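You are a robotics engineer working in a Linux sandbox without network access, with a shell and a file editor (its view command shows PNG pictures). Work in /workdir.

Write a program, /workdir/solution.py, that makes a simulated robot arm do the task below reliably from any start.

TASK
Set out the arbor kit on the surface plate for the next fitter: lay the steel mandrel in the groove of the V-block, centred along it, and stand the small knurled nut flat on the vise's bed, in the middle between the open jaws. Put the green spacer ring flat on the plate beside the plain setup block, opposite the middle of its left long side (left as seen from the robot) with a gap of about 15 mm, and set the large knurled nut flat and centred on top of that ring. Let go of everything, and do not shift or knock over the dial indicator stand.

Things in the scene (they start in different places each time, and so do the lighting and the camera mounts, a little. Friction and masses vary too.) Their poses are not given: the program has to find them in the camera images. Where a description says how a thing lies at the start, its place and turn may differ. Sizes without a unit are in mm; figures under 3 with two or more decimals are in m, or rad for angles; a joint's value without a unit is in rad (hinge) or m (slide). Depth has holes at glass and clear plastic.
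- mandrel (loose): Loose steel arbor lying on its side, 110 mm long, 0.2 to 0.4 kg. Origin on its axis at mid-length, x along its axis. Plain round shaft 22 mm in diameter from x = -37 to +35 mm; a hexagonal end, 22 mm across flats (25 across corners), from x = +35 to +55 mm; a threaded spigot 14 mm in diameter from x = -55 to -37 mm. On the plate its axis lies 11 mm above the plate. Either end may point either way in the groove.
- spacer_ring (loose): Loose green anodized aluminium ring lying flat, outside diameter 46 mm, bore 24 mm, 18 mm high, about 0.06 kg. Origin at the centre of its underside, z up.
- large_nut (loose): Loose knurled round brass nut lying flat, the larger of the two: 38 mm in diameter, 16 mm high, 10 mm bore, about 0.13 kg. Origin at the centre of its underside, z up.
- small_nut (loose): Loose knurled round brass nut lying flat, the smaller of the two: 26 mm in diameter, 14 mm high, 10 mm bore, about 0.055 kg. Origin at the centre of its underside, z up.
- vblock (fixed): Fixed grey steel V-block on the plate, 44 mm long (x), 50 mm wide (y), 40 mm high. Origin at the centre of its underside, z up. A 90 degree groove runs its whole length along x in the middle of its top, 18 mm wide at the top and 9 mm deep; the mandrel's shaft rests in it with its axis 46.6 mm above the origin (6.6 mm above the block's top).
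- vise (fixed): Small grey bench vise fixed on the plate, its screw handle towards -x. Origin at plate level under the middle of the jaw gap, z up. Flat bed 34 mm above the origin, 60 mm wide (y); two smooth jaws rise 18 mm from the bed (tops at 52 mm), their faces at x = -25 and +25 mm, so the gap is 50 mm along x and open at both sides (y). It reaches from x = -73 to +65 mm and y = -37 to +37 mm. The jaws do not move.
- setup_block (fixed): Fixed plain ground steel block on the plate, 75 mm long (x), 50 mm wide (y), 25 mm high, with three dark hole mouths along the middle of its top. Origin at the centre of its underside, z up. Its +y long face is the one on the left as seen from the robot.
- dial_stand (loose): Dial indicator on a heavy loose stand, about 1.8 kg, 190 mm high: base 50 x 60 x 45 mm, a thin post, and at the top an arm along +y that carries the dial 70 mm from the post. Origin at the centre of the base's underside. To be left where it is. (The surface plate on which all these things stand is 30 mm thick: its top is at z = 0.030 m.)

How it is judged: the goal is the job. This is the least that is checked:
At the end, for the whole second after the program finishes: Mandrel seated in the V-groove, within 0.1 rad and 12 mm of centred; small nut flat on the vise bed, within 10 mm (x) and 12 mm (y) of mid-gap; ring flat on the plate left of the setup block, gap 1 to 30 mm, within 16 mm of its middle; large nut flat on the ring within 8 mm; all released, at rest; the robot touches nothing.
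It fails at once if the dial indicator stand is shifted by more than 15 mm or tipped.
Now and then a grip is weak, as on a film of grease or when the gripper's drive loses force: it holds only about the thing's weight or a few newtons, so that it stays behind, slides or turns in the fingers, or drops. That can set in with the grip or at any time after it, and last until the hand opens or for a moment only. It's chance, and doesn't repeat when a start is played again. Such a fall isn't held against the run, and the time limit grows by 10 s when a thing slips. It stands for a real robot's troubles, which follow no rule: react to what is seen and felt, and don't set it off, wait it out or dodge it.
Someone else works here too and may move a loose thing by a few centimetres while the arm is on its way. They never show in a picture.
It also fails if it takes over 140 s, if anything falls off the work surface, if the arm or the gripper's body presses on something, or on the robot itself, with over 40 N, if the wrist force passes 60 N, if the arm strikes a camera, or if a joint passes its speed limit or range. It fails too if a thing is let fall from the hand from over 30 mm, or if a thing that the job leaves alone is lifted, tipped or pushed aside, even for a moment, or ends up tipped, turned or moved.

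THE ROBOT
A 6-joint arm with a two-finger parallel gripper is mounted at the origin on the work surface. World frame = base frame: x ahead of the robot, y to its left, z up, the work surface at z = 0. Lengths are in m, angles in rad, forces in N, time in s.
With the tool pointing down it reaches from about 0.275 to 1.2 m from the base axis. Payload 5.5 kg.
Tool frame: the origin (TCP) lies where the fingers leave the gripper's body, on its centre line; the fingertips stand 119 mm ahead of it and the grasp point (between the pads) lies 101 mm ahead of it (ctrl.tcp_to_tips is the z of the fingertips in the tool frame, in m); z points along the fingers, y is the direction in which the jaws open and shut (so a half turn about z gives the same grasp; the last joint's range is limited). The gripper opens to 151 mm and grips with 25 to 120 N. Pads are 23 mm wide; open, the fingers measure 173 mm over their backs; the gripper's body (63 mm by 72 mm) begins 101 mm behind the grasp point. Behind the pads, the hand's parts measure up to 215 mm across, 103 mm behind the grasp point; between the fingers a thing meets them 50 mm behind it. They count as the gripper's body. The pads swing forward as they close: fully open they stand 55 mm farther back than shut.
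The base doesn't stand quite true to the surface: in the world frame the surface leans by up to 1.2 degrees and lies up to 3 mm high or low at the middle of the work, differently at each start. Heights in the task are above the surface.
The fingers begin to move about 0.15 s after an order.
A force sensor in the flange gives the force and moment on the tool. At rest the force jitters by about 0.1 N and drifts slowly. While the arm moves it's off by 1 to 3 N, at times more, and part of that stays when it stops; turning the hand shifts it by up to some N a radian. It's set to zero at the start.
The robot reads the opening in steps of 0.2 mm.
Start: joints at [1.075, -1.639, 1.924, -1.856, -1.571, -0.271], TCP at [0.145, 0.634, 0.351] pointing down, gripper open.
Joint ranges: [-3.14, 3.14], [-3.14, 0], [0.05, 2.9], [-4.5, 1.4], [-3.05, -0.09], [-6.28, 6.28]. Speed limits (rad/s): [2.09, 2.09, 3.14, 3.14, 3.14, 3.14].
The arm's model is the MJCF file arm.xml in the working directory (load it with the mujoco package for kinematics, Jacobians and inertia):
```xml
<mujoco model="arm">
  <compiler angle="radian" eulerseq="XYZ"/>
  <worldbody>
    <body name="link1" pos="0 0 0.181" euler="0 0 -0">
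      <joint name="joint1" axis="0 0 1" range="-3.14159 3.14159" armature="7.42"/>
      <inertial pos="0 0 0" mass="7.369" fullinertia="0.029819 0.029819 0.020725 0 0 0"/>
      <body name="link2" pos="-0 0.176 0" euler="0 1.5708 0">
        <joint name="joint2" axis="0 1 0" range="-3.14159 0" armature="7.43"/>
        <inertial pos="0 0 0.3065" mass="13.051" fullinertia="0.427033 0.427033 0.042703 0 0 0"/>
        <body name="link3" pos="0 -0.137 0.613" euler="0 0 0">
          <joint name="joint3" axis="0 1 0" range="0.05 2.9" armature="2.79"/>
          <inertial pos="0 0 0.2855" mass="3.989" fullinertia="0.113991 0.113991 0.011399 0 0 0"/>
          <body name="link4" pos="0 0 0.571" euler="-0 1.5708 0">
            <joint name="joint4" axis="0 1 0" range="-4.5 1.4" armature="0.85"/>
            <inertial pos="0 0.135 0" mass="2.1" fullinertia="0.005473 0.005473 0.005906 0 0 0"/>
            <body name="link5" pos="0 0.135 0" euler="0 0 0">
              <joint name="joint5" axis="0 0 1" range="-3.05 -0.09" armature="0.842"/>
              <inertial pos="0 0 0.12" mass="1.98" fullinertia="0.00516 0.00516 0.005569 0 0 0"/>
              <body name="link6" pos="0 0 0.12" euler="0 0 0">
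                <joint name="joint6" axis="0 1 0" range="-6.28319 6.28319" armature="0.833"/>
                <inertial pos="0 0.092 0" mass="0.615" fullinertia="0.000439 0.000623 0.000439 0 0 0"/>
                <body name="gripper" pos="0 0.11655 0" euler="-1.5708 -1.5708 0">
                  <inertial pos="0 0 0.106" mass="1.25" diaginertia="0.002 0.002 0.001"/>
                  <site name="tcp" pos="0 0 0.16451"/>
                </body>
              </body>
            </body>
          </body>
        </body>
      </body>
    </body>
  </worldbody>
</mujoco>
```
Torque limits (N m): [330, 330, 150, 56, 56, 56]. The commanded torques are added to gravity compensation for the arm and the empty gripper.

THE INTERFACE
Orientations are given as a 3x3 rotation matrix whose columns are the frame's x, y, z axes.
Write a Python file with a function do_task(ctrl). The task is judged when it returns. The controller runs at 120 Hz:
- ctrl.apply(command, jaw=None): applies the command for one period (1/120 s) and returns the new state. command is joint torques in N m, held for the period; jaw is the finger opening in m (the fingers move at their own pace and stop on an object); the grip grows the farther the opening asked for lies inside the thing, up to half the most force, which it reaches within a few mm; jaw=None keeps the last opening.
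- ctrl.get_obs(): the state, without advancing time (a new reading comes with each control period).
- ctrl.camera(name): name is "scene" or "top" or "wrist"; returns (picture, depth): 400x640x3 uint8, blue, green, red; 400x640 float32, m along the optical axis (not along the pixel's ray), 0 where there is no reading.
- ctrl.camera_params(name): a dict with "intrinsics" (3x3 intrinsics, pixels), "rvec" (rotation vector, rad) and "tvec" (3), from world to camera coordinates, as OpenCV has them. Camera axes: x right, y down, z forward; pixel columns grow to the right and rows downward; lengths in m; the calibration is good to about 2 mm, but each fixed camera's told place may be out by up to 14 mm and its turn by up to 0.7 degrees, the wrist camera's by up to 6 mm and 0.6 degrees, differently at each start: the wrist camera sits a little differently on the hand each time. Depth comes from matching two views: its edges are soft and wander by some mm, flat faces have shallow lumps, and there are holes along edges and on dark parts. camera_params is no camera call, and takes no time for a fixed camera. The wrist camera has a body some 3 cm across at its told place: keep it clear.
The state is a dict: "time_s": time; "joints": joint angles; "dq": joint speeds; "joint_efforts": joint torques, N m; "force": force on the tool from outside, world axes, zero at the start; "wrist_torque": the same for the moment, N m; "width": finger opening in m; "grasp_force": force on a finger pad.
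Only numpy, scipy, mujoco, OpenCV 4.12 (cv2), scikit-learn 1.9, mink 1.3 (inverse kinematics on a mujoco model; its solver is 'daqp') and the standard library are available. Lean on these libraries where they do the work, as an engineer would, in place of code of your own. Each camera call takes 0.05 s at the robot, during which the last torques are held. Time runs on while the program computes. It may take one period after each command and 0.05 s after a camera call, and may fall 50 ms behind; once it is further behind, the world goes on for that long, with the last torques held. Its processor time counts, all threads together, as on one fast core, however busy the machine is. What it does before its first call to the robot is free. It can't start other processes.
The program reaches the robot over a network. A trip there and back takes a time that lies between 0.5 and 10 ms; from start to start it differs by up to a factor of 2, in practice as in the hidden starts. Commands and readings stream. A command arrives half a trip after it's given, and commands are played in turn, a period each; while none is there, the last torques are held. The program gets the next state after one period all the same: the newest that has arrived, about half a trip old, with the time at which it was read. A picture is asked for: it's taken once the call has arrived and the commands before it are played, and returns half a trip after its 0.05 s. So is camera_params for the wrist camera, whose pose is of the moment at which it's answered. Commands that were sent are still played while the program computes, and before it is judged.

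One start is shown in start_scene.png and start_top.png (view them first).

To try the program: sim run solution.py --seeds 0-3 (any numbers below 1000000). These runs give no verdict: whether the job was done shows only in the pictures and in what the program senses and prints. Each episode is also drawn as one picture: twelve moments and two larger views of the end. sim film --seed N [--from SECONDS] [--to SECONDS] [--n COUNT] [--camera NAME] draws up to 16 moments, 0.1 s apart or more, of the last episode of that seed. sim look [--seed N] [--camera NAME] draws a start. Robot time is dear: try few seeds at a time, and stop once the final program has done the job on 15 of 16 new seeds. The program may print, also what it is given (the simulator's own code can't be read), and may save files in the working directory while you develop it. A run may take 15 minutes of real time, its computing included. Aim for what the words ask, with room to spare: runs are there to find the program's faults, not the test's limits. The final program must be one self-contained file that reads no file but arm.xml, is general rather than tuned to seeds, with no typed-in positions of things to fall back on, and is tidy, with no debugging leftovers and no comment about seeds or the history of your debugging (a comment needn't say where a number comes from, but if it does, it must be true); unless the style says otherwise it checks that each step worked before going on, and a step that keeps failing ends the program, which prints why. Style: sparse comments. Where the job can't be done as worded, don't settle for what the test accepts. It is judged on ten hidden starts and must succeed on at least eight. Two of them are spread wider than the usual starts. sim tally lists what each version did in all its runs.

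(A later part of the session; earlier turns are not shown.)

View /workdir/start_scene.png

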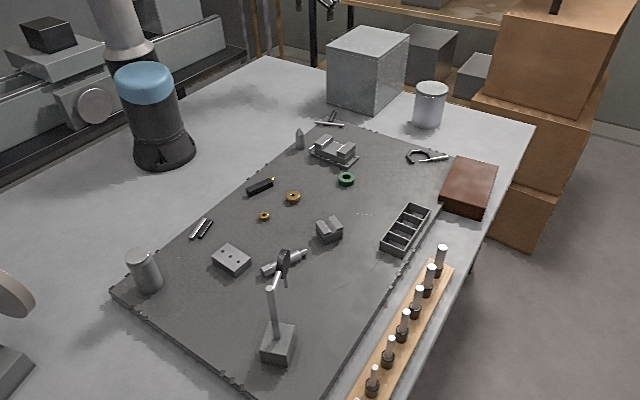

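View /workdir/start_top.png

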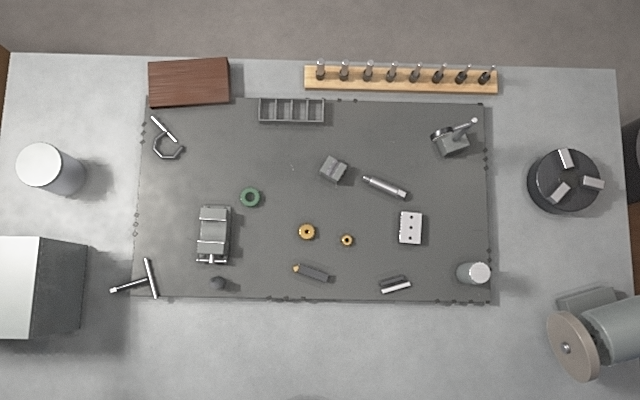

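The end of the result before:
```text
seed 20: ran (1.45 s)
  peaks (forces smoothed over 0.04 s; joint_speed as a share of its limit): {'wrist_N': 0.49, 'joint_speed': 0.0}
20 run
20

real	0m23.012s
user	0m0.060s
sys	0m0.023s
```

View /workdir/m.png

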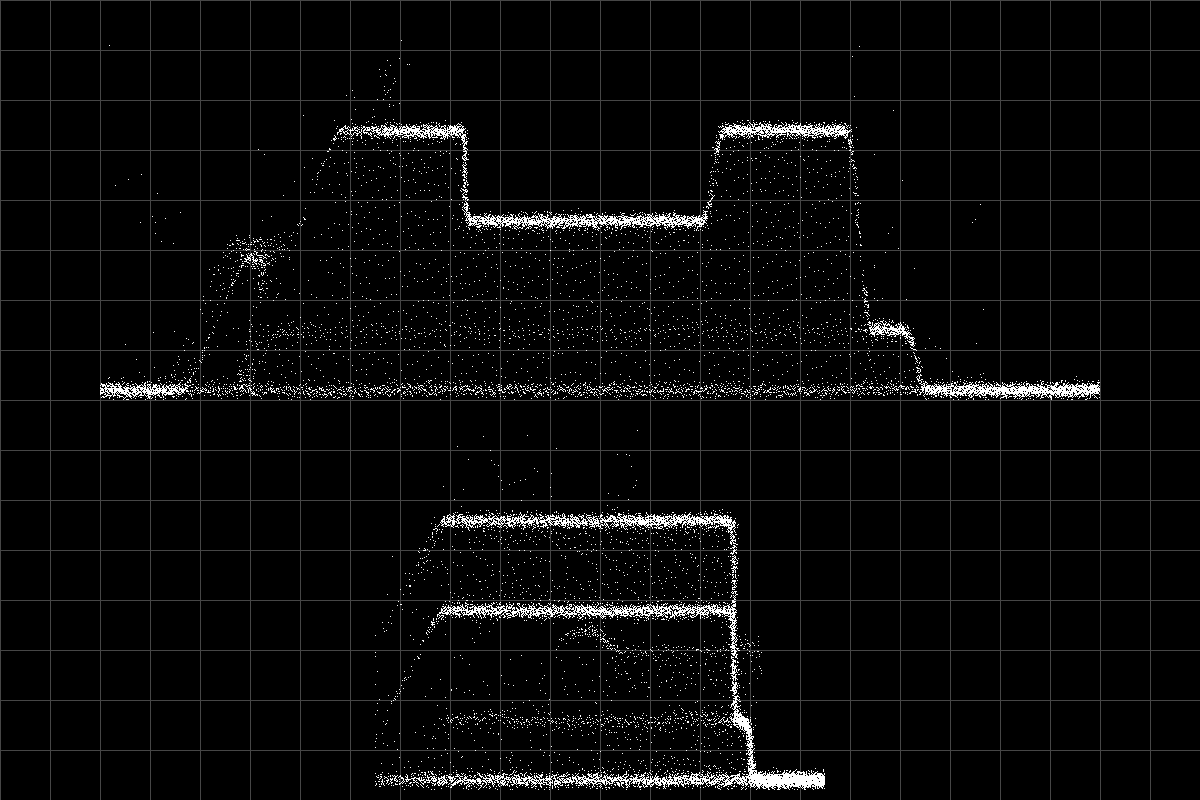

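```bash
cd /workdir; cat > solution.py <<'E'
"""Sets out the arbor kit on the surface plate.

Positions are in the plate frame: z = 0 on the plate's top, x and y close to the world's.
A hand pose is (x, y, z, yaw, pitch) of the point where the fingertips meet when shut.
"""
from dataclasses import dataclass

import cv2
import mink
import mujoco
import numpy as np
from scipy.interpolate import CubicSpline
from scipy.optimize import least_squares
from scipy.spatial.transform import Rotation
from sklearn.linear_model import RANSACRegressor

DT = 1 / 120
UP = np.array([0.0, 0.0, 1.0])
PLATE_THICKNESS = 0.030
SPEED_LIMITS = np.array([2.09, 2.09, 3.14, 3.14, 3.14, 3.14])
JOINT_DAMPING = np.array([5.5, 5.5, 2.5, 0.7, 0.6, 0.6])
LINK_LENGTH = 0.080
CELL = 0.002
MAP_ORIGIN = np.array([0.1, -0.76])
MAP_SHAPE = (480, 760)
RING_GAP = 0.015
SQUEEZE = 0.010
MAX_TILT = 0.2
MAX_PITCH = 0.75
MAX_ATTEMPTS = 5


class Retry(Exception):
    """An attempt failed and the hand is empty."""


class Abort(Exception):
    """The job cannot go on."""


# ---------------------------------------------------------------- geometry

def unit(v):
    return v / np.linalg.norm(v)


def heading(yaw):
    return np.array([np.cos(yaw), np.sin(yaw), 0.0])


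def about_z(yaw):
    c, s = np.cos(yaw), np.sin(yaw)
    return np.array([[c, -s, 0], [s, c, 0], [0, 0, 1]])


def hand_rotation(yaw, pitch):
    c, s = np.cos(pitch), np.sin(pitch)
    return about_z(yaw) @ np.array([[c, 0, s], [0, -1, 0], [s, 0, -c]])


def turn_onto(a, b):
    return Rotation.align_vectors([b], [a])[0].as_matrix()


def raised(pose, dz):
    return pose + np.array([0, 0, dz, 0, 0])


def thinned(points, count):
    return points[::max(1, len(points) // count)]


def box_distance(offset, half):
    d = np.abs(offset) - half
    return np.linalg.norm(np.maximum(d, 0), axis=1) + np.minimum(d.max(axis=1), 0)


@dataclass
class Fixture:
    name: str
    boxes: list
    groove_bottom: float = None
    centre: np.ndarray = None
    yaw: float = 0.0

    @property
    def height(self):
        return max(box[3] for box in self.boxes)

    def distance(self, p):
        d = np.min([box_distance(p - [x, 0, 0], [length / 2, width / 2, height])
                    for x, length, width, height in self.boxes], axis=0)
        if self.groove_bottom:
            d = np.maximum(d, (p[:, 2] - self.groove_bottom - np.abs(p[:, 1])) / np.sqrt(2))
        return d


@dataclass
class Part:
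    """A body of revolution, made of sections (inner radius, outer radius, from, to)."""
    name: str
    diameter: float
    length: float
    sections: list
    colour: str = None
    centre: np.ndarray = None
    axis: np.ndarray = None

    @property
    def is_bar(self):
        return self.length > self.diameter

    @property
    def grip_depth(self):
        # How far past the centre the fingertips reach; the bar's leaves room for the V-block.
        return 0.004 if self.is_bar else self.length / 2 - 0.0025

    def distance(self, p, centre, axis):
        along = (p - centre) @ axis
        radial = np.linalg.norm(p - centre - along[:, None] * axis, axis=1)
        return np.min([box_distance(np.c_[radial - (r0 + r1) / 2, along - (a0 + a1) / 2],
                                    [(r1 - r0) / 2, (a1 - a0) / 2])
                       for r0, r1, a0, a1 in self.sections], axis=0)

    def tilt(self, axis):
        rise = min(abs(axis[2]), 1.0)
        return np.arcsin(rise) if self.is_bar else np.arccos(rise)

    def half_height(self, axis):
        rise = min(abs(axis[2]), 1.0)
        return self.length / 2 * rise + self.diameter / 2 * np.sqrt(1 - rise ** 2)

    def outline_distance(self, xy, centre, axis):
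        span = axis[:2] * self.length / 2
        along = np.clip((xy - centre[:2]) @ span / (span @ span + 1e-12), -1, 1)
        return np.linalg.norm(xy - centre[:2] - along[:, None] * span, axis=1) - self.diameter / 2


def round_part(name, diameter, bore, height, colour):
    return Part(name, diameter, height, [(bore / 2, diameter / 2, -height / 2, height / 2)], colour)


# ---------------------------------------------------------------- perception

@dataclass
class View:
    points: np.ndarray
    colours: np.ndarray
    smooth: np.ndarray


def camera_points(depth, intrinsics):
    v, u = np.mgrid[:depth.shape[0], :depth.shape[1]].astype(np.float32)
    return np.dstack([(u - intrinsics[0, 2]) / intrinsics[0, 0] * depth,
                      (v - intrinsics[1, 2]) / intrinsics[1, 1] * depth, depth])


def camera_pose(params):
    rotation = cv2.Rodrigues(np.asarray(params["rvec"], float))[0].T
    return rotation, -rotation @ np.ravel(params["tvec"])


def fit_plane(points, tolerance):
    """The dominant plane as z = (x, y, 1) . plane."""
    p = thinned(points, 6000)
    ransac = RANSACRegressor(residual_threshold=tolerance, max_trials=60, random_state=0)
    inliers = ransac.fit(p[:, :2], p[:, 2]).inlier_mask_
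    rows = np.c_[p[:, :2], np.ones(len(p))]
    for _ in range(3):
        plane = np.linalg.lstsq(rows[inliers], p[inliers, 2], rcond=None)[0]
        inliers = np.abs(rows @ plane - p[:, 2]) < tolerance
    return plane


def plane_normal(plane):
    return unit(np.array([-plane[0], -plane[1], 1.0]))


def plate_plane(points):
    """The plate's top, the upper of the two large level faces within reach."""
    p = points[(np.abs(points[:, 2]) < 0.08) & (np.linalg.norm(points[:, :2], axis=1) < 1.0)]
    plane = fit_plane(p, 0.004)
    rise = p[:, 2] - p[:, :2] @ plane[:2] - plane[2]
    above, below = (np.abs(rise - s * PLATE_THICKNESS) < 0.005 for s in (1, -1))
    return fit_plane(p[above], 0.004) if above.sum() > below.sum() else plane


def cells(xy):
    ij = np.floor((xy[:, :2] - MAP_ORIGIN) / CELL).astype(int)
    return np.clip(ij[:, 0], 0, MAP_SHAPE[0] - 1), np.clip(ij[:, 1], 0, MAP_SHAPE[1] - 1)


def cell_centres(i, j, cell=CELL):
    return MAP_ORIGIN + (np.c_[i, j] + 0.5) * cell


def height_map(points):
    """Highest point per cell, -1 where nothing was seen."""
    grid = np.full(MAP_SHAPE, -1, np.float32)
    np.maximum.at(grid, cells(points), points[:, 2].astype(np.float32))
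    grid[[0, -1]] = grid[:, [0, -1]] = -1
    return np.where(grid > -1, grid, cv2.dilate(grid, np.ones((3, 3))))


def disc(radius):
    return cv2.getStructuringElement(cv2.MORPH_ELLIPSE, (2 * round(radius / CELL) + 1,) * 2)


def plate_mask(grid):
    level = cv2.morphologyEx((np.abs(grid) < 0.006).astype(np.uint8), cv2.MORPH_OPEN, disc(0.008))
    outline = max(cv2.findContours(level, cv2.RETR_EXTERNAL, cv2.CHAIN_APPROX_SIMPLE)[0],
                  key=cv2.contourArea)
    return cv2.fillConvexPoly(np.zeros_like(level), cv2.convexHull(outline), 1)


def blobs(points):
    grid = np.zeros(MAP_SHAPE, np.uint8)
    index = cells(points)
    grid[index] = 1
    labels = cv2.connectedComponents(cv2.dilate(grid, np.ones((2, 2))))[1][index]
    return [points[labels == k] for k in np.flatnonzero(np.bincount(labels) >= 25)]


def long_side(points):
    """Middle, length and direction of the points' smallest bounding rectangle."""
    corners = cv2.boxPoints(cv2.minAreaRect((points[:, :2] * 1000).astype(np.float32))) / 1000
    side = max(corners[1] - corners[0], corners[2] - corners[1], key=np.linalg.norm)
    return corners.mean(axis=0), np.linalg.norm(side), np.arctan2(side[1], side[0])


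def templates(distance):
    """Height images of a shape at turns over half a circle, with masks of it and its margin."""
    xs, ys, zs = np.arange(-35, 36) * CELL, np.arange(-35, 36) * CELL, np.arange(0.001, 0.06, 0.001)
    lattice = np.stack(np.meshgrid(xs, ys, zs, indexing="ij"), axis=-1)
    inside = distance(lattice.reshape(-1, 3)).reshape(lattice.shape[:3]) <= 1e-6
    image = np.pad((inside * zs).max(axis=2).astype(np.float32), 5)
    found = []
    for degrees in range(0, 180, 6):
        turned = cv2.warpAffine(image, cv2.getRotationMatrix2D((40, 40), degrees, 1), image.shape)
        mask = cv2.dilate((turned > 0.002).astype(np.uint8), disc(0.010)).astype(np.float32)
        found.append((np.radians(degrees), turned[::2, ::2].copy(), mask[::2, ::2].copy()))
    return found


def match(grid, shapes, allowed):
    """Best place and turn of a shape in a height map."""
    image = np.clip(grid, 0, 0.06)[::2, ::2]
    allowed = allowed[::2, ::2] > 0
    j, i, width, height = cv2.boundingRect(allowed.astype(np.uint8))
    size = len(shapes[0][1]) - 1
    image = np.pad(image, size // 2)[i:i + height + size, j:j + width + size]
    best = (np.inf, None, None)
    for yaw, shape, mask in shapes:
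        cost = cv2.matchTemplate(image, shape, cv2.TM_SQDIFF, mask=mask) / mask.sum()
        cost[~allowed[i:i + height, j:j + width]] = np.inf
        di, dj = np.unravel_index(cost.argmin(), cost.shape)
        if cost[di, dj] < best[0]:
            best = (cost[di, dj], np.r_[cell_centres(2 * (i + di), 2 * (j + dj))[0], 0], yaw)
    return best[1:]


def robust_fit(residual, size):
    x = np.zeros(size)
    for scale in (0.003, 0.001):
        fit = least_squares(residual, x, loss="cauchy", f_scale=scale, x_scale=0.001,
                            max_nfev=15, ftol=1e-3)
        x = fit.x
    return x, fit.cost, fit.fun


def fit_fixture(fixture, view, shapes):
    """Refined (centre, yaw) of a fixture near its known place, or None."""
    p = view.points[np.linalg.norm(view.points[:, :2] - fixture.centre[:2], axis=1) < 0.13]
    allowed = np.zeros(MAP_SHAPE, np.uint8)
    allowed[cells(fixture.centre[None])] = 1
    centre, yaw = match(height_map(p), shapes, cv2.dilate(allowed, np.ones((41, 41))))
    p = p[p[:, 2] > fixture.height - (0.010 if fixture.groove_bottom else 0.006)]
    p = thinned(p[fixture.distance((p - centre) @ about_z(yaw)) < 0.008], 1500)
    if len(p) < 300:
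        return None
    fits = []
    for start in (yaw, yaw + np.pi / 2):
        x, cost, residual = robust_fit(lambda x: fixture.distance(
            (p - centre - [x[0], x[1], x[2]]) @ about_z(start + x[3] / 0.03)), 4)
        fits.append((cost, centre + [x[0], x[1], 0], start + x[3] / 0.03, residual))
    _, centre, yaw, residual = min(fits, key=lambda f: f[0])
    return (centre, yaw) if np.mean(np.abs(residual) < 0.002) > 0.8 else None


def fit_part(part, points, centre, axis):
    """Refined (cost, centre, axis) of a part, or None if the points do not bear it out."""
    p = thinned(points, 500)
    if len(p) < 40:
        return None
    across = np.linalg.svd(axis[None])[2][1:]
    size = max(part.length, part.diameter)

    def pose(x):
        return centre + x[:3], unit(axis + x[3:] @ across / (size / 2))

    x, cost, residual = robust_fit(lambda x: part.distance(p, *pose(x)), 5)
    inliers = p[np.abs(residual) < 0.002]
    if len(inliers) < 0.6 * len(p):
        return None
    centre, axis = pose(x)
    extent = np.ptp(inliers @ axis) if part.is_bar else long_side(inliers)[1]
    return (cost / len(p), centre, axis) if extent > 0.82 * size else None


def best_fit(fits):
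    return min((f for f in fits if f), key=lambda f: f[0], default=None)


def colour_masks(view):
    plate = thinned(view.colours[np.abs(view.points[:, 2]) < 0.003], 2000)
    white = np.median(plate, axis=0) + 1 if len(plate) else np.ones(3)
    b, g, r = (view.colours * (white.mean() / white).astype(np.float32)).T
    lifted = view.points[:, 2] > 0.004
    return {"green": lifted & (g > 1.07 * np.maximum(r, b) + 3),
            "brass": lifted & (r > 1.25 * b + 6) & (g > 1.12 * b + 4) & (r > 0.92 * g)}


def round_blobs(part, view, plate):
    """Blobs of a round part's colour and about its size, the nearest in size first."""
    p = view.points[colour_masks(view)[part.colour]]
    found = []
    for blob in blobs(p[plate[cells(p)] > 0]):
        upper = blob[blob[:, 2] > np.percentile(blob[:, 2], 85) - 0.008]
        misfit = abs(long_side(upper)[1] / part.diameter - 1)
        if misfit < 0.22:
            found.append((misfit, blob, upper))
    return [f[1:] for f in sorted(found, key=lambda f: f[0])]


def fit_round(part, blob, upper):
    middle, _, yaw = long_side(upper)
    top = np.percentile(blob[:, 2], 80)
    blob = blob[blob[:, 2] > top - 0.7 * part.length]
    flat = fit_part(part, blob, np.r_[middle, top - part.length / 2], UP)
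    if flat and part.tilt(flat[2]) < 0.1:
        return flat
    centre = np.r_[middle, top - part.diameter / 2]
    return best_fit([flat] + [fit_part(part, blob, centre, unit(heading(yaw + np.pi / 2) + rise * UP))
                              for rise in (0, 0.7, -0.7)])


def fit_bar(part, points, centre, axis):
    """Fits the bar, either way round, to the points on the upper side of a rough pose."""
    for _ in range(2):
        offset = points - centre
        along = offset @ axis
        radial = offset - along[:, None] * axis
        near = points[(np.abs(along) < part.length / 2 + 0.015) & (radial[:, 2] > 0.001)
                      & (np.linalg.norm(radial, axis=1) < part.diameter / 2 + 0.005)]
        fit = best_fit(fit_part(part, near, centre, s * axis) for s in (1, -1))
        if not fit or np.linalg.norm(fit[1] - centre) < 0.003:
            break
        _, centre, axis = fit
    return fit


def bar_guesses(part, view, background):
    """Rough poses of long things that stand out from the background."""
    p = view.points[view.smooth]
    for blob in blobs(p[p[:, 2] > background[cells(p)] + 0.008]):
        middle, length, yaw = long_side(blob)
        if 0.4 * part.length < length < 1.6 * part.length:
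            slope, height = np.polyfit((blob[:, :2] - middle) @ heading(yaw)[:2], blob[:, 2], 1)
            yield np.r_[middle, height - 0.35 * part.diameter], unit(heading(yaw) + slope * UP)


# ---------------------------------------------------------------- hand geometry

def pad_retreat(width):
    return LINK_LENGTH - np.sqrt(LINK_LENGTH ** 2 - min(width / 2, 0.076) ** 2)


def hand_boxes(width, pitch=0.0):
    """Rows of (x from, x to, half width, underside) about the shut fingertips, before yaw."""
    back, half = pad_retreat(width), width / 2
    boxes = [(-0.012, 0.012, half + 0.011, back, back + 0.033),
             (-0.014, 0.014, half + 0.021, back + 0.033, back + 0.055),
             (-0.025, 0.025, half + 0.035, back + 0.055, 0.12),
             (-0.037, 0.037, 0.050, 0.112, 0.19),
             (-0.040, 0.120, 0.050, 0.19, 0.30)]
    c, s = np.cos(pitch), np.sin(pitch)
    rows = []
    for x0, x1, y, z0, z1 in boxes:
        x, z = np.array([x0, x0, x1, x1]), np.array([z0, z1, z0, z1])
        rows.append(((c * x - s * z).min(), (c * x - s * z).max(), y, (s * x + c * z).min()))
    return np.array(rows)


def sideways_gaps(obstacles, pose, boxes):
    """Horizontal distance of each obstacle from each box, with extra room round tall things."""
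    local = (obstacles[:, :2] - pose[:2]) @ about_z(pose[3])[:2, :2]
    x, y = local[:, :1], np.abs(local[:, 1:])
    gaps = np.hypot(np.maximum(np.maximum(boxes[:, 0] - x, x - boxes[:, 1]), 0),
                    np.maximum(y - boxes[:, 2], 0))
    return gaps - 0.010 * (obstacles[:, 2:] > 0.12)


def clearance(obstacles, pose, boxes):
    obstacles = obstacles[obstacles[:, 2] > pose[2] + 0.003]
    below = pose[2] + boxes[:, 3] - obstacles[:, 2:]
    return np.maximum(sideways_gaps(obstacles, pose, boxes), below).min(initial=1.0)


# ---------------------------------------------------------------- motion

class Arm:
    def __init__(self, ctrl):
        self.model = mujoco.MjModel.from_xml_path("arm.xml")
        self.model.opt.gravity[:] = 0
        self.data = mujoco.MjData(self.model)
        self.configuration = mink.Configuration(self.model)
        self.task = mink.FrameTask("tcp", "site", 1.0, 1.0)
        self.inertia = np.zeros((6, 6))
        self.bias = np.zeros(6)
        self.ctrl = ctrl
        self.obs = ctrl.get_obs()
        self.q = np.array(self.obs["joints"])
        self.jaw = self.obs["width"]
        self.push = 0.0
        self.empty_at = None
        self.pose = np.zeros(5)
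        self.set_frame(np.eye(3), PLATE_THICKNESS * UP)

    def set_frame(self, rotation, origin):
        self.rotation, self.origin = rotation, origin
        turn, tips = self.hand(self.q)
        yaw = np.arctan2(turn[1, 0], turn[0, 0])
        yaw += 2 * np.pi * np.round((self.q[0] - self.q[5] - yaw) / (2 * np.pi))
        self.pose = np.r_[tips, yaw, 0.0]

    def hand(self, q=None):
        self.data.qpos[:] = self.obs["joints"] if q is None else q
        mujoco.mj_kinematics(self.model, self.data)
        turn = self.data.site("tcp").xmat.reshape(3, 3)
        tips = self.data.site("tcp").xpos + turn[:, 2] * self.ctrl.tcp_to_tips
        return self.rotation.T @ turn, self.rotation.T @ (tips - self.origin)

    def solve(self, pose, q):
        turn = self.rotation @ hand_rotation(*pose[3:])
        tcp = self.origin + self.rotation @ pose[:3] - turn[:, 2] * self.ctrl.tcp_to_tips
        self.task.set_target(mink.SE3.from_rotation_and_translation(mink.SO3.from_matrix(turn), tcp))
        self.configuration.update(q)
        for _ in range(3):
            step = mink.solve_ik(self.configuration, [self.task], 1.0, "daqp", damping=1e-8, limits=[])
            self.configuration.integrate_inplace(step, 1.0)
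        return self.configuration.q.copy()

    def send(self, torque):
        self.obs = self.ctrl.apply(torque, jaw=self.jaw)
        self.push += 0.4 * (self.obs["force"][2] - self.push)
        if self.empty_at is None and self.is_empty():
            self.empty_at = self.hand()[1]

    def is_empty(self):
        return self.obs["width"] < self.jaw + 0.001

    def track(self, q, speed=np.zeros(6), accel=np.zeros(6)):
        self.data.qpos[:], self.data.qvel[:] = q, speed
        mujoco.mj_forward(self.model, self.data)
        mujoco.mj_fullM(self.model, self.data, self.inertia)
        lag = 0.012
        error = q - speed * lag - self.obs["joints"]
        slip = speed - accel * lag - self.obs["dq"]
        self.bias += 1200 * DT * self.inertia @ error
        self.q = q
        self.send(self.inertia @ (accel + 280 * error + 28 * slip)
                  + self.data.qfrc_bias + JOINT_DAMPING * speed + self.bias)

    def hold(self, seconds):
        for _ in range(round(seconds / DT)):
            self.track(self.q)

    def rest(self, seconds=0.15):
        """Settles, then leaves only the steady load torque on while the program computes."""
        self.hold(seconds)
        self.send(self.bias)

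    def path(self, target):
        change = target - self.pose
        count = 4 + int(np.linalg.norm(change[:3]) / 0.05 + np.abs(change[3:]).sum() / 0.3)
        u = np.linspace(0, 1, count)
        q = [self.solve(self.pose, self.q)]
        for share in u[1:]:
            q.append(self.solve(self.pose + share * change, q[-1]))
        q = np.array(q) + np.outer(1 - u, self.q - q[0])
        low, high = self.model.jnt_range.T
        if ((q < low + 0.03) | (q > high - 0.03)).any():
            raise Abort("a move would leave the joints' range")
        return CubicSpline(u, q)

    def halt(self):
        self.q = np.array(self.obs["joints"])
        self.pose[:3] = self.hand()[1]
        self.hold(0.1)

    def move(self, target, speed=0.9, guard=None):
        """A straight move. Returns False if stopped by an upward push of over `guard` newtons."""
        path = self.path(target)
        length = np.linalg.norm(target[:3] - self.pose[:3])
        rates = np.abs(path(np.linspace(0, 1, 20), 1)).max(axis=0)
        duration = max(0.2, 1.875 * length / speed, np.sqrt(5.8 * length / 2.0),
                       1.875 * (rates / (0.75 * SPEED_LIMITS)).max(), np.sqrt(5.8 * rates.max() / 9))
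        count = int(np.ceil(duration / DT))
        duration, baseline = count * DT, self.push
        for t in np.arange(1, count + 1) / count:
            u = t ** 3 * (10 - 15 * t + 6 * t * t)
            du = 30 * (t * (1 - t)) ** 2 / duration
            ddu = 60 * t * (1 - t) * (1 - 2 * t) / duration ** 2
            self.track(path(u), path(u, 1) * du, path(u, 2) * du ** 2 + path(u, 1) * ddu)
            if guard and self.push - baseline > guard:
                self.halt()
                return False
        self.pose = target.copy()
        return True

    def touch_down(self, distance):
        """Creeps down until contact. Returns the contact's height, or None."""
        target = raised(self.pose, -distance)
        path = self.path(target)
        self.hold(0.1)
        baseline, u, rate = self.push, 0.0, 0.0
        while u < 1:
            rate = min(rate + 0.1 * DT / distance, 0.010 / distance)
            u = min(u + rate * DT, 1)
            self.track(path(u), path(u, 1) * rate)
            if self.push - baseline > 3.0:
                self.halt()
                return self.pose[2]
        self.pose = target
        return None

    def set_jaw(self, width):
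        """Opens or closes the fingers, and waits until they stand still."""
        self.jaw = width
        self.hold(0.22)
        for _ in range(40):
            before = self.obs["width"]
            self.hold(0.06)
            if abs(self.obs["width"] - before) < 0.0005:
                return


# ---------------------------------------------------------------- the job

class Job:
    def __init__(self):
        self.vblock = Fixture("V-block", [(0, 0.044, 0.050, 0.040)], groove_bottom=0.031)
        self.block = Fixture("setup block", [(0, 0.075, 0.050, 0.025)])
        self.vise = Fixture("vise", [(0, 0.130, 0.070, 0.012), (0, 0.102, 0.060, 0.034),
                                     (-0.038, 0.026, 0.060, 0.052), (0.038, 0.026, 0.060, 0.052)])
        self.mandrel = Part("mandrel", 0.022, 0.110, [(-0.007, 0.007, -0.055, 0.0),
                                                      (-0.011, 0.011, -0.037, 0.055),
                                                      (-0.0116, 0.0116, 0.035, 0.055)])
        self.small_nut = round_part("small nut", 0.026, 0.010, 0.014, "brass")
        self.ring = round_part("ring", 0.046, 0.024, 0.018, "green")
        self.large_nut = round_part("large nut", 0.038, 0.010, 0.016, "brass")
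        self.fixtures = [self.vblock, self.block, self.vise]
        self.parts = [self.mandrel, self.small_nut, self.ring, self.large_nut]
        self.shapes = {f.name: templates(f.distance) for f in self.fixtures}
        self.shapes["mandrel"] = templates(lambda p: self.mandrel.distance(p, 0.011 * UP, heading(0)))
        self.held = self.held_centre = self.held_axis = None

    def run(self, ctrl):
        self.ctrl, self.arm = ctrl, Arm(ctrl)
        self.survey()
        self.calibrate()
        attempts = {part.name: 0 for part in self.parts}
        while (part := self.next_part()) is not None:
            attempts[part.name] += 1
            if attempts[part.name] > MAX_ATTEMPTS:
                raise Abort(f"the {part.name} is not in place after {MAX_ATTEMPTS} attempts")
            try:
                blocker = self.blocker(part)
                self.pick(blocker or part)
                self.deliver(park=blocker is not None)
            except Retry as trouble:
                self.report(trouble)
        self.arm.move(raised(self.arm.pose, 0.05))
        self.report("the kit is set out")

    def report(self, message):
        print(f"{self.arm.obs['time_s']:6.1f} s  {message}")

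    # Goals

    def goal(self, part):
        """Where the part's centre and axis belong."""
        if part is self.mandrel:
            return self.vblock.centre + 0.0466 * UP, heading(self.vblock.yaw)
        if part is self.small_nut:
            return self.vise.centre + (0.034 + part.length / 2) * UP, UP
        if part is self.large_nut:
            return np.r_[self.ring.centre[:2], self.ring.length + part.length / 2], UP
        left = heading(self.block.yaw + np.pi / 2)
        reach = np.copysign(0.025 + RING_GAP + part.diameter / 2, left[1])
        return self.block.centre + reach * left + part.length / 2 * UP, UP

    def in_place(self, part):
        centre, axis = self.goal(part)
        error = part.centre - centre
        return (np.linalg.norm(error[:2]) < (0.004 if part is self.large_nut else 0.005)
                and abs(error[2]) < 0.003 and abs(part.axis @ axis) > np.cos(0.07 if part.is_bar else 0.12))

    def blocker(self, part):
        """Another part that lies on this one or in the way of its goal."""
        for other in self.parts:
            if other is part or (part is self.large_nut and other is self.ring):
                continue
            radius = other.diameter / 2
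            reach = np.linspace(-0.5, 0.5, 9)[:, None] * other.length * other.axis
            spine = (other.centre + reach)[:, :2]
            if part.outline_distance(spine, *self.goal(part)).min() < radius + 0.003:
                return other
            if (other.centre[2] > part.centre[2] + 0.008
                    and part.outline_distance(spine, part.centre, part.axis).min() < radius - 0.005):
                return other
        return None

    def next_part(self):
        """The first part out of place; all are looked at afresh before the job counts as done."""
        for part in self.parts:
            if not self.in_place(part):
                return part
        for part in reversed(self.parts):
            self.locate(part)
            if not self.in_place(part):
                return part
        return None

    # Cameras

    def overhead_points(self):
        frames = [self.ctrl.camera("top") for _ in range(3)]
        depths = np.array([depth for _, depth in frames])
        depth = depths.sum(axis=0) / np.maximum((depths > 0).sum(axis=0), 1)
        params = self.ctrl.camera_params("top")
        rotation, origin = camera_pose(params)
        seen = depth > 0
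        return camera_points(depth, params["intrinsics"])[seen] @ rotation.T + origin, frames[0][0][seen]

    def overhead_view(self, points, colours):
        points = (points - self.top_origin) @ self.top_rotation
        return View(points, colours, np.ones(len(points), bool))

    def wrist_picture(self):
        self.arm.rest()
        return *self.ctrl.camera("wrist"), self.arm.hand(), self.arm.obs["width"]

    def wrist_view(self, image, depth, hand, width):
        """The picture as points without the hand; `smooth` excludes edges and the held part."""
        local = camera_points(depth, self.intrinsics) @ self.mount_rotation.T.astype(np.float32)
        local += self.mount_origin.astype(np.float32)
        x, y, z = np.abs(local[..., 0]), np.abs(local[..., 1]), local[..., 2] + pad_retreat(width)
        links = (z < -0.028) & (x < 0.05) & (y < width / 2 + 0.05) | (z < -0.09) & (x < 0.07) & (y < 0.11)
        pads = (z < 0.004) & (x < 0.018) & (y > width / 2 - 0.0005) & (y < width / 2 + 0.025)
        seen = depth > 0
        own = ((links | pads) & seen).astype(np.uint8)
        seen &= cv2.dilate(own, np.ones((3, 3))) == 0
        near = -cv2.dilate(np.where(depth > 0, -depth, -9).astype(np.float32), np.ones((3, 3)))
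        smooth = (cv2.dilate(depth, np.ones((3, 3))) - near < 0.008) & (cv2.dilate(own, np.ones((11, 11))) == 0)
        if self.held:
            smooth &= ~((z < 0.035) & (x < 0.09) & (y < width / 2 + 0.005))
        return View(local[seen] @ hand[0].T + hand[1], image[seen], smooth[seen])

    def look(self):
        view = self.wrist_view(*self.wrist_picture())
        fresh = height_map(view.points[view.smooth])
        # Overhangs stay in the map even where the camera sees underneath them.
        self.map = np.where((fresh > -1) & (self.map < 0.12), fresh, np.maximum(self.map, fresh))
        self.arm.rest(0.03)
        return view

    # Survey and calibration

    def survey(self):
        self.arm.rest(0.03)
        points, colours = self.overhead_points()
        plane = plate_plane(points)
        self.top_rotation, self.top_origin = turn_onto(UP, plane_normal(plane)), plane[2] * UP
        view = self.overhead_view(points, colours)
        self.map = height_map(view.points)
        self.plate = plate_mask(self.map)
        for fixture in self.fixtures:
            fixture.centre, fixture.yaw = match(self.map, self.shapes[fixture.name], self.plate)
        for part in self.parts:
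            if not self.spot(part, view):
                raise Abort(f"the overhead camera does not show the {part.name}")
        for part in self.parts:
            self.erase(part, 0.008, 0.0)
        self.background = cv2.dilate(np.maximum(self.map, 0), disc(0.008))

    def spot(self, part, view):
        """Roughly places a part from an overhead view."""
        if part.is_bar:
            centre, yaw = match(height_map(view.points), self.shapes[part.name], self.plate)
            part.centre, part.axis = centre + part.diameter / 2 * UP, heading(yaw)
            return True
        for _, upper in round_blobs(part, view, self.plate):
            part.centre, part.axis = np.r_[long_side(upper)[0], np.median(upper[:, 2]) - part.length / 2], UP
            return True
        return False

    def calibrate(self):
        """Corrects the wrist camera's mount, and finds the plate and fixtures precisely."""
        arm = self.arm
        params = self.ctrl.camera_params("wrist")
        rotation, origin = camera_pose(params)
        turn, tips = arm.hand()
        self.intrinsics = params["intrinsics"]
        self.mount_rotation, self.mount_origin = turn.T @ rotation, turn.T @ (origin - arm.origin - tips)
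        self.home = raised(arm.pose, 0.08)
        arm.jaw = 0.09
        arm.move(self.home)

        # Seen from opposite sides, the mount's errors are opposite and cancel in the mean.
        pictures = []
        for yaw in (np.pi / 2, -np.pi / 2):
            self.travel(np.r_[self.vblock.centre[:2], 0.11, yaw, 0], margin=0.05)
            pictures.append(self.wrist_picture())
        turns = [picture[2][0] for picture in pictures]
        normals = [plane_normal(self.seen_plate(picture)) for picture in pictures]
        normal = unit(normals[0] + normals[1])
        self.mount_rotation = turn_onto(turns[0].T @ normals[0], turns[0].T @ normal) @ self.mount_rotation
        rotation, origin = turn_onto(UP, normal), self.seen_plate(pictures[1])[2] * UP
        arm.set_frame(rotation, arm.origin + origin)
        fits = []
        for image, depth, (turn, tips), width in pictures:
            view = self.wrist_view(image, depth, (rotation.T @ turn, rotation.T @ (tips - origin)), width)
            fits.append(fit_fixture(self.vblock, view, self.shapes[self.vblock.name]))
            arm.rest(0.05)
        if None in fits:
            raise Abort("the wrist camera does not confirm the V-block")
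        centre = (fits[0][0] + fits[1][0]) / 2
        self.mount_origin += turns[0].T @ (centre - fits[0][0])
        self.shift_survey(centre - self.vblock.centre)
        self.vblock.yaw = np.angle(sum(np.exp(2j * yaw) for _, yaw in fits)) / 2

        for fixture in sorted((self.block, self.vise), key=lambda f: np.linalg.norm(f.centre - centre)):
            arm.jaw = 0.0
            self.measure(fixture)
            if fixture is self.block:
                self.gauge_height()

    def seen_plate(self, picture):
        points = thinned(self.wrist_view(*picture).points, 20000)
        plane = fit_plane(points[cv2.erode(self.plate, np.ones((41, 41)))[cells(points)] > 0], 0.002)
        self.arm.rest(0.05)
        return plane

    def shift_survey(self, shift):
        warp = np.array([[1, 0, shift[1] / CELL], [0, 1, shift[0] / CELL]])
        self.map, self.plate, self.background = (
            cv2.warpAffine(grid, warp, MAP_SHAPE[::-1], flags=cv2.INTER_NEAREST)
            for grid in (self.map, self.plate, self.background))
        self.top_origin = self.top_origin - self.top_rotation @ shift
        for thing in self.fixtures + self.parts:
            thing.centre = thing.centre + shift

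    def measure(self, fixture):
        for turn in (0, np.pi / 2, -np.pi / 2):
            yaw = self.nearest_yaw(self.arm.pose[3] + turn)
            self.travel(np.r_[(fixture.centre - 0.085 * heading(yaw))[:2], 0.10, yaw, 0])
            fit = fit_fixture(fixture, self.look(), self.shapes[fixture.name])
            if fit:
                fixture.centre, fixture.yaw = fit
                return
        raise Abort(f"the wrist camera does not confirm the {fixture.name}")

    def gauge_height(self):
        """Touches the setup block to tie the camera's heights to the fingertips."""
        arm, top = self.arm, self.block.height
        pose, _ = self.roomiest([(np.r_[self.block.centre[:2], top + 0.003, yaw, 0], 0.0, 0.0)
                                 for yaw in self.all_yaws()], self.obstacles(self.block.centre))
        if pose is None or not self.travel(raised(pose, 0.007)):
            raise Abort("there is no room to touch the setup block")
        contact = arm.touch_down(0.020)
        if contact is None:
            raise Abort("the setup block was not felt where it was seen")
        error = contact - top
        self.mount_origin[2] -= error
        arm.set_frame(arm.rotation, arm.origin + error * arm.rotation[:, 2])
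        arm.move(raised(arm.pose, 0.03))

    # Free space

    def erase(self, part, margin, floor):
        i, j = np.nonzero(self.map > floor)
        inside = part.outline_distance(cell_centres(i, j), part.centre, part.axis) < margin
        self.map[i[inside], j[inside]] = floor

    def obstacles(self, centre, radius=0.2):
        i, j = np.nonzero(cv2.medianBlur(self.map, 3) > 0.005)
        points = np.c_[cell_centres(i, j), self.map[i, j]]
        distance = np.linalg.norm(points[:, :2] - centre[:2], axis=1)
        return points[distance < np.where(points[:, 2] > 0.035, radius, 0.085)]

    def nearest_yaw(self, yaw, period=2 * np.pi):
        options = yaw + period * np.arange(-4, 5)
        options = options[np.abs(options) < 4.5]
        return options[np.abs(options - self.arm.pose[3]).argmin()]

    def all_yaws(self, base=None):
        if base is None:
            return [self.nearest_yaw(self.arm.pose[3] + k * np.pi / 12) for k in range(24)]
        return [self.nearest_yaw(base), self.nearest_yaw(base + np.pi)]

    def roomiest(self, options, obstacles):
        """The best of (pose, jaw opening, penalty) by clearance and turn, as (pose, opening)."""
        best, best_score = (None, None), -np.inf
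        enough = 0.016
        costs = [penalty + 0.002 * abs(pose[3] - self.arm.pose[3]) for pose, _, penalty in options]
        for k in np.argsort(costs):
            if enough - costs[k] < best_score:
                break
            pose, width, _ = options[k]
            gap = clearance(obstacles, pose, hand_boxes(width, pose[4]))
            score = min(gap, enough) - costs[k]
            if gap > 0.0015 and score > best_score:
                best, best_score = (pose, width), score
        return best

    def safe_height(self, target, margin):
        """The least height at which the hand and its load clear everything on the way."""
        arm = self.arm
        coarse = self.map.reshape(MAP_SHAPE[0] // 4, 4, -1, 4).max(axis=(1, 3))
        i, j = np.nonzero(coarse > 0.01)
        obstacles = np.c_[cell_centres(i, j, 4 * CELL), coarse[i, j]]
        boxes = np.vstack([hand_boxes(width, pitch) for width in {arm.jaw, arm.obs["width"]}
                           for pitch in {arm.pose[4], target[4]}])
        if self.held:
            reach = max(self.held.length, self.held.diameter) / 2 + np.linalg.norm(self.held_centre[:2])
            hang = self.held_centre[2] + self.held.half_height(self.held_axis) + reach * abs(np.sin(target[4]))
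            boxes = np.vstack([boxes, (-reach, reach, self.held.diameter / 2, -hang)])
        change = target - arm.pose
        height = 0.02 - boxes[:, 3].min()
        for u in np.linspace(0, 1, 2 + int(np.linalg.norm(change[:2]) / 0.02 + abs(change[3]) / 0.2)):
            pose = arm.pose + u * change
            near = obstacles[np.abs(obstacles[:, :2] - pose[:2]).max(axis=1) < 0.28]
            needed = near[:, 2:] + 0.018 - boxes[:, 3]
            height = needed[sideways_gaps(near, pose, boxes) < margin].max(initial=height)
        return height

    def travel(self, target, margin=0.025, descend=None):
        """Goes up, across and down. Ends above the target if that has no room, unless `descend`."""
        arm = self.arm
        height = self.safe_height(target, margin)
        if arm.pose[2] < height - 0.002:
            arm.move(raised(arm.pose, height - arm.pose[2]))
        arm.move(raised(target, max(height - target[2], 0)))
        if not descend:
            target = raised(target, max(self.safe_height(target, margin) - target[2], 0)) if descend is False else target
        return arm.pose[2] < target[2] + 0.002 or arm.move(target, speed=0.25, guard=10)
E
```

```bash
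cd /workdir; python - <<'E'
s=open('solution.py').read()
s=s[:s.index('    def travel(self')]
s=s.replace('''        if pose is None or not self.travel(raised(pose, 0.007)):
            raise Abort("there is no room to touch the setup block")
        contact = arm.touch_down(0.020)
''','''        if pose is None:
            raise Abort("there is no room to touch the setup block")
        self.travel(raised(pose, 0.03))
        contact = arm.touch_down(0.022) if self.lower(raised(pose, 0.008)) else None
''')
s=s.replace('''        """A straight move. Returns False if stopped by an upward push of over `guard` newtons."""
''','''        """A straight move. With a guard in newtons, a push from below or a lost load stops it."""
''')
s=s.replace('''        duration, baseline = count * DT, self.push
''','''        duration, baseline, loaded = count * DT, self.push, self.empty_at is None
''')
s=s.replace("if guard and self.push - baseline > guard:","if guard and (self.push - baseline > guard or loaded and self.is_empty()):")
s+='''    def travel(self, target, margin=0.025):
        """Goes up, across, and down as near to the target as leaves room."""
        arm = self.arm
        height = self.safe_height(target, margin)
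        if arm.pose[2] < height - 0.003:
            arm.move(raised(arm.pose, height - arm.pose[2]))
        above = raised(target, max(height - target[2], 0))
        if np.abs(above - arm.pose).max() > 0.001:
            arm.move(above)
        height = max(self.safe_height(target, margin), target[2])
        if arm.pose[2] > height + 0.015:
            arm.move(raised(target, height - target[2]), speed=0.4)

    def lower(self, target, speed=0.08):
        """Descends with care. Returns False if something stopped the hand."""
        if self.arm.pose[2] > target[2] + 0.06 and not self.arm.move(raised(target, 0.03), 0.2, guard=10):
            return False
        return self.arm.move(target, speed, guard=8)

    # Finding parts

    def find(self, part, view):
        if part.is_bar:
            points = view.points[view.points[:, 2] > 0.008]
            fit = fit_bar(part, points, part.centre, part.axis) or best_fit(
                fit_bar(part, points, *guess) for guess in bar_guesses(part, view, self.background))
        else:
            fit = best_fit(fit_round(part, *blob) for blob in round_blobs(part, view, self.reachable))
        self.arm.rest(0.03)
        if fit:
            _, part.centre, part.axis = fit
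        return fit is not None

    def view_part(self, part, rise=0.045, back=0.0, turn=0.0):
        yaw = self.arm.pose[3]
        if part.is_bar:
            yaw = self.nearest_yaw(np.arctan2(part.axis[1], part.axis[0]), np.pi)
        yaw = self.nearest_yaw(yaw + turn)
        self.arm.jaw = max(self.arm.jaw, 0.06, part.diameter + 0.024)
        self.travel(np.r_[part.centre - back * heading(yaw) + rise * UP, yaw, 0])
        return self.find(part, self.look())

    def locate(self, part):
        """Finds a part afresh: where it was, then round about, then from overhead."""
        if self.view_part(part) or self.view_part(part, 0.13, 0.06) or self.view_part(part, 0.13, 0.06, 2.5):
            return
        self.report(f"looking for the {part.name} from overhead")
        arm = self.arm
        arm.move(raised(arm.pose, self.home[2] - arm.pose[2]))
        arm.move(np.r_[self.home[:3], arm.pose[3:]])
        arm.rest()
        if not (self.spot(part, self.overhead_view(*self.overhead_points()))
                and (self.view_part(part, 0.08, 0.05) or self.view_part(part, 0.13, 0.06, 2.5))):
            raise Abort(f"the {part.name} cannot be found")

    # Picking

    def plan_grasp(self, part):
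        obstacles = self.obstacles(part.centre)
        obstacles = obstacles[part.outline_distance(obstacles[:, :2], part.centre, part.axis) > 0.003]
        upright = not part.is_bar and part.tilt(part.axis) < MAX_TILT
        yaws = self.all_yaws(None if upright else np.arctan2(part.axis[1], part.axis[0]))
        # The bar is best held at its centre of mass, a little towards the hexagon.
        shifts = (0.005, -0.008, 0.018, -0.020) if part.is_bar else (0.0,)
        options = [(np.r_[part.centre + shift * part.axis - part.grip_depth * UP, yaw, 0],
                    part.diameter + 2 * room, 0.3 * abs(shift - shifts[0]) + 1.3 * (0.011 - room))
                   for shift in shifts for yaw in yaws for room in (0.011, 0.007, 0.004)]
        return self.roomiest(options, obstacles)

    def approach(self, part):
        """Brings the open fingers just over the part, and returns the grasp confirmed from there."""
        arm = self.arm
        self.locate(part)
        for _ in range(4):
            pose, opening = self.plan_grasp(part)
            if pose is None:
                self.view_part(part, 0.07, 0.08, np.pi / 2)
                self.view_part(part, 0.07, 0.08, np.pi)
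                pose, opening = self.plan_grasp(part)
                if pose is None:
                    raise Abort(f"there is no room for the fingers beside the {part.name}")
            arm.jaw = opening
            self.travel(raised(pose, 0.05))
            gap = part.grip_depth + min(part.half_height(part.axis), part.diameter / 2 + 0.01) + 0.007
            if not self.lower(raised(pose, gap), 0.12):
                self.back_off(f"met something on the way down to the {part.name}")
            before = part.centre, part.axis
            if not self.find(part, self.look()):
                self.locate(part)
            elif np.linalg.norm(part.centre - before[0]) < 0.003 and abs(part.axis @ before[1]) > 0.997:
                return pose + np.r_[part.centre - before[0], 0, 0], opening
            else:
                self.report(f"the {part.name} is not where it was")
        raise Retry(f"the {part.name} does not lie still")

    def back_off(self, reason):
        self.held = None
        self.arm.move(raised(self.arm.pose, 0.04), 0.2)
        raise Retry(reason)

    def pick(self, part):
        arm = self.arm
        pose, opening = self.approach(part)
        if not self.lower(pose, 0.055):
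            self.back_off(f"the fingers met something beside the {part.name}")
        arm.set_jaw(part.diameter - SQUEEZE)
        if abs(arm.obs["width"] - part.diameter) > 0.004 or arm.obs["grasp_force"] < 15:
            reason = f"poor grip on the {part.name}: {arm.obs['width']:.4f} m, {arm.obs['grasp_force']:.0f} N"
            arm.set_jaw(opening)
            self.back_off(reason)
        arm.empty_at = None
        self.erase(part, 0.005, max(part.centre[2] - part.half_height(part.axis), 0))
        self.note_hold(part)
        arm.move(raised(pose, 0.02), 0.15)
        if self.check_hold(self.look()) > 0.003:
            if self.lower(raised(pose, 0.015)):
                arm.touch_down(0.015)
            self.release(opening)
            raise Retry(f"the {part.name} slid in the fingers")

    def note_hold(self, part):
        turn, tips = self.arm.hand()
        self.held = part
        self.held_centre = turn.T @ (part.centre - tips) * [1, 0, 1]
        self.held_axis = unit(turn.T @ part.axis * [1, 0, 1])

    def check_not_lost(self):
        part, arm = self.held, self.arm
        if arm.empty_at is not None and arm.is_empty():
            self.held = None
            part.centre = np.r_[arm.empty_at[:2], min(part.length, part.diameter) / 2]
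            self.report(f"the {part.name} slipped out of the fingers")
            arm.move(raised(arm.pose, 0.02))
            arm.hold(0.4)
            self.locate(part)
            raise Retry(f"found the {part.name} again")

    def check_hold(self, view):
        """Updates how the part sits in the hand, and returns how far it has shifted."""
        self.check_not_lost()
        part, centre, axis = self.held, self.held_centre, self.held_axis
        turn, tips = self.arm.hand()
        part.centre, part.axis = tips + turn @ centre, turn @ axis
        near = np.linalg.norm(view.points - part.centre, axis=1) < max(part.length, part.diameter) / 2 + 0.06
        if not self.find(part, View(view.points[near], view.colours[near], np.ones(near.sum(), bool))):
            return 0.0
        self.note_hold(part)
        return (np.linalg.norm(self.held_centre - centre)
                + np.linalg.norm(np.cross(self.held_axis, axis)) * part.length / 4)

    # Placing

    def levelling_pitch(self):
        x, _, z = self.held_axis
        pitch = np.arctan2(z, x) if self.held.is_bar else np.arctan2(-x, z)
        pitch = (pitch + np.pi / 2) % np.pi - np.pi / 2
        return 0.0 if abs(pitch) < 0.03 else np.clip(pitch, -MAX_PITCH, MAX_PITCH)

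    def release_options(self, centre, yaws, penalty=0.0):
        """Hand poses that put the held part, levelled as far as may be, at `centre`."""
        part, pitch, options = self.held, self.levelling_pitch(), []
        support = centre[2] - min(part.length, part.diameter) / 2
        for yaw in yaws:
            turn = hand_rotation(yaw, pitch)
            tips = np.r_[centre[:2], support + part.half_height(turn @ self.held_axis)] - turn @ self.held_centre
            tips[2] = max(tips[2], support + 0.012 * abs(np.sin(pitch)))
            options += [(np.r_[tips, yaw, pitch], part.diameter + 2 * room, penalty + 1.3 * (0.007 - room))
                        for room in (0.007, 0.003)]
        return options

    def plan_release(self):
        part = self.held
        centre, axis = self.goal(part)
        yaws = self.all_yaws(self.vblock.yaw if part.is_bar else None)
        if part is self.small_nut:
            yaws = self.all_yaws(self.vise.yaw)
        return self.roomiest(self.release_options(centre, yaws), self.obstacles(centre))

    def goal_is_free(self):
        centre, axis = self.goal(self.held)
        obstacles = self.obstacles(centre)
        inside = self.held.outline_distance(obstacles[:, :2], centre, axis) < 0
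        return (obstacles[inside, 2] > centre[2]).sum() < 6

    def plan_parking(self):
        """A release on a free patch of the plate nearby."""
        part = self.held
        free = (cv2.erode(self.plate, disc(0.02)) > 0) & (cv2.medianBlur(self.map, 3) < 0.006)
        i, j = np.nonzero(free)
        xy = cell_centres(i, j)
        taken = self.ring.outline_distance(xy, *self.goal(self.ring)) < 0.015
        for other in self.parts:
            if other is not part:
                taken |= other.outline_distance(xy, other.centre, other.axis) < 0
        free[i[taken], j[taken]] = False
        room = cv2.distanceTransform(free.astype(np.uint8), cv2.DIST_L2, 5)[i, j] * CELL
        score = np.minimum(room, 0.08) - 0.06 * np.linalg.norm(xy - self.arm.pose[:2], axis=1)
        score[room < max(part.length, part.diameter) / 2 + 0.004] = -np.inf
        while np.isfinite(score.max()):
            spot = np.r_[xy[score.argmax()], min(part.length, part.diameter) / 2]
            # A steep pitch is made in the arm's own plane, which keeps the camera off the forearm.
            yaws = self.all_yaws(np.arctan2(spot[1], spot[0]) if abs(self.levelling_pitch()) > 0.3 else None)
            pose, opening = self.roomiest(self.release_options(spot, yaws), self.obstacles(spot, 0.3))
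            self.arm.rest(0.03)
            if pose is not None:
                return pose, opening
            score[np.linalg.norm(xy - spot[:2], axis=1) < 0.05] = -np.inf
        raise Abort(f"there is no free place to put the {part.name} down")

    def view_target(self, pose):
        """Looks at a place of release from just behind it, past the held part."""
        self.travel(np.r_[pose[:3] - 0.055 * heading(pose[3]) + 0.03 * UP, pose[3], 0])
        view = self.look()
        self.check_hold(view)
        return view

    def inspect_goal(self):
        """The release at the goal after a last look at it, or None if it cannot be made."""
        part = self.held
        if abs(self.levelling_pitch()) > MAX_TILT:
            return None
        pose, _ = self.plan_release()
        view = self.view_target(np.r_[self.goal(part)[0], self.arm.pose[3:]] if pose is None else pose)
        if part is self.large_nut and not (self.find(self.ring, view) and self.in_place(self.ring)):
            return None
        if abs(self.levelling_pitch()) > MAX_TILT or not self.goal_is_free():
            return None
        pose, opening = self.plan_release()
        return None if pose is None else (pose, opening)

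    def set_down(self, pose, opening):
        """Lowers the part until it rests and lets go. Returns False if it rests at the wrong height."""
        arm = self.arm
        self.travel(raised(pose, 0.03), margin=0.012)
        self.check_not_lost()
        contact = arm.touch_down(0.012) if self.lower(raised(pose, 0.005)) else arm.pose[2]
        self.check_not_lost()
        if contact is None or contact > pose[2] + 0.008:
            arm.move(raised(arm.pose, 0.03))
            return False
        self.release(opening)
        return True

    def release(self, opening):
        part, arm = self.held, self.arm
        turn, tips = arm.hand()
        part.centre, part.axis = tips + turn @ self.held_centre, turn @ self.held_axis
        arm.set_jaw(opening)
        self.held = None
        arm.move(raised(arm.pose, 0.045), 0.2)
        self.locate(part)

    def deliver(self, park):
        part = self.held
        plan = None if park else self.inspect_goal()
        if plan and self.set_down(*plan):
            error = 1000 * np.linalg.norm(part.centre - self.goal(part)[0])
            self.report(f"the {part.name} is set down {error:.1f} mm from its goal")
            return
        for _ in range(3):
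            self.view_target(self.plan_parking()[0])
            if self.set_down(*self.plan_parking()):
                self.report(f"the {part.name} is put aside for now")
                for other in self.parts:
                    if other is not part:
                        self.locate(other)
                return
        raise Abort(f"the {part.name} cannot be put down")


def do_task(ctrl):
    try:
        Job().run(ctrl)
    except Abort as reason:
        print(f"Stopped: {reason}")
'''
s=s.replace('''        self.shift_survey(centre - self.vblock.centre)
''','''        self.shift_survey(centre - self.vblock.centre)
''').replace("round_blobs(part, view, self.reachable)","round_blobs(part, view, self.plate)")
open('solution.py','w').write(s)
E
cat > t_top.py <<'E'
import pickle,glob,time,cv2,numpy as np,solution as S
t=time.time();J=S.Job();print(time.time()-t)
class C:
    def camera(s,n): s.i+=1; return s.D[s.i%3][:2]
    def camera_params(s,n): return s.D[0][2]
class A:
    def rest(s,*a):pass
out=[]
for f in sorted(glob.glob('d/top/*.pkl')):
    c=C();c.i=0;c.D=pickle.load(open(f,'rb'));J.ctrl=c;J.arm=A();t=time.time()
    try:J.survey()
    except S.Abort as e:print(e)
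    print(f,round(time.time()-t,2),J.top_origin[2].round(3),J.plate.sum(),[round(float(np.degrees(x.yaw))) for x in J.fixtures],J.map[J.plate>0].max())
    im=c.D[0][0].copy();cp=c.D[0][2]
    def px(p):return tuple(cv2.projectPoints((J.top_rotation@p+J.top_origin)[None],cp['rvec'],cp['tvec'],cp['intrinsics'],None)[0].ravel().astype(int).tolist())
    for x,col in zip(J.fixtures,[(0,0,255),(255,0,0),(0,255,255)]):
        cc=x.centre+x.height*S.UP;d=S.heading(x.yaw)*x.boxes[0][1]/2;cv2.line(im,px(cc-d),px(cc+d),col,2)
    m=J.mandrel;cv2.line(im,px(m.centre-.055*m.axis),px(m.centre+.055*m.axis),(255,0,255),2)
    for p,col in zip(J.parts[1:],[(0,0,255),(0,255,0),(255,0,0)]):cv2.circle(im,px(p.centre),13,col,1)
    out.append(im[70:340,120:520])
cv2.imwrite('m.png',np.vstack([np.hstack(out[i:i+4]) for i in range(0,20,4)]))
E
OMP_NUM_THREADS=1 python t_top.py
```

View /workdir/m.png

```text
0.45049190521240234
the overhead camera does not show the small nut
d/top/1107112.pkl 1.12 0.018 106046 [144, 168, 12] 0.19357808
Traceback (most recent call last):
  File "/workdir/t_top.py", line 19, in <module>
    for p,col in zip(J.parts[1:],[(0,0,255),(0,255,0),(255,0,0)]):cv2.circle(im,px(p.centre),13,col,1)
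                                                                                ~~^^^^^^^^^^
  File "/workdir/t_top.py", line 15, in px
    def px(p):return tuple(cv2.projectPoints((J.top_rotation@p+J.top_origin)[None],cp['rvec'],cp['tvec'],cp['intrinsics'],None)[0].ravel().astype(int).tolist())
                                              ~~~~~~~~~~~~~~^~
ValueError: matmul: Input operand 1 does not have enough dimensions (has 0, gufunc core with signature (n?,k),(k,m?)->(n?,m?) requires 1)
```

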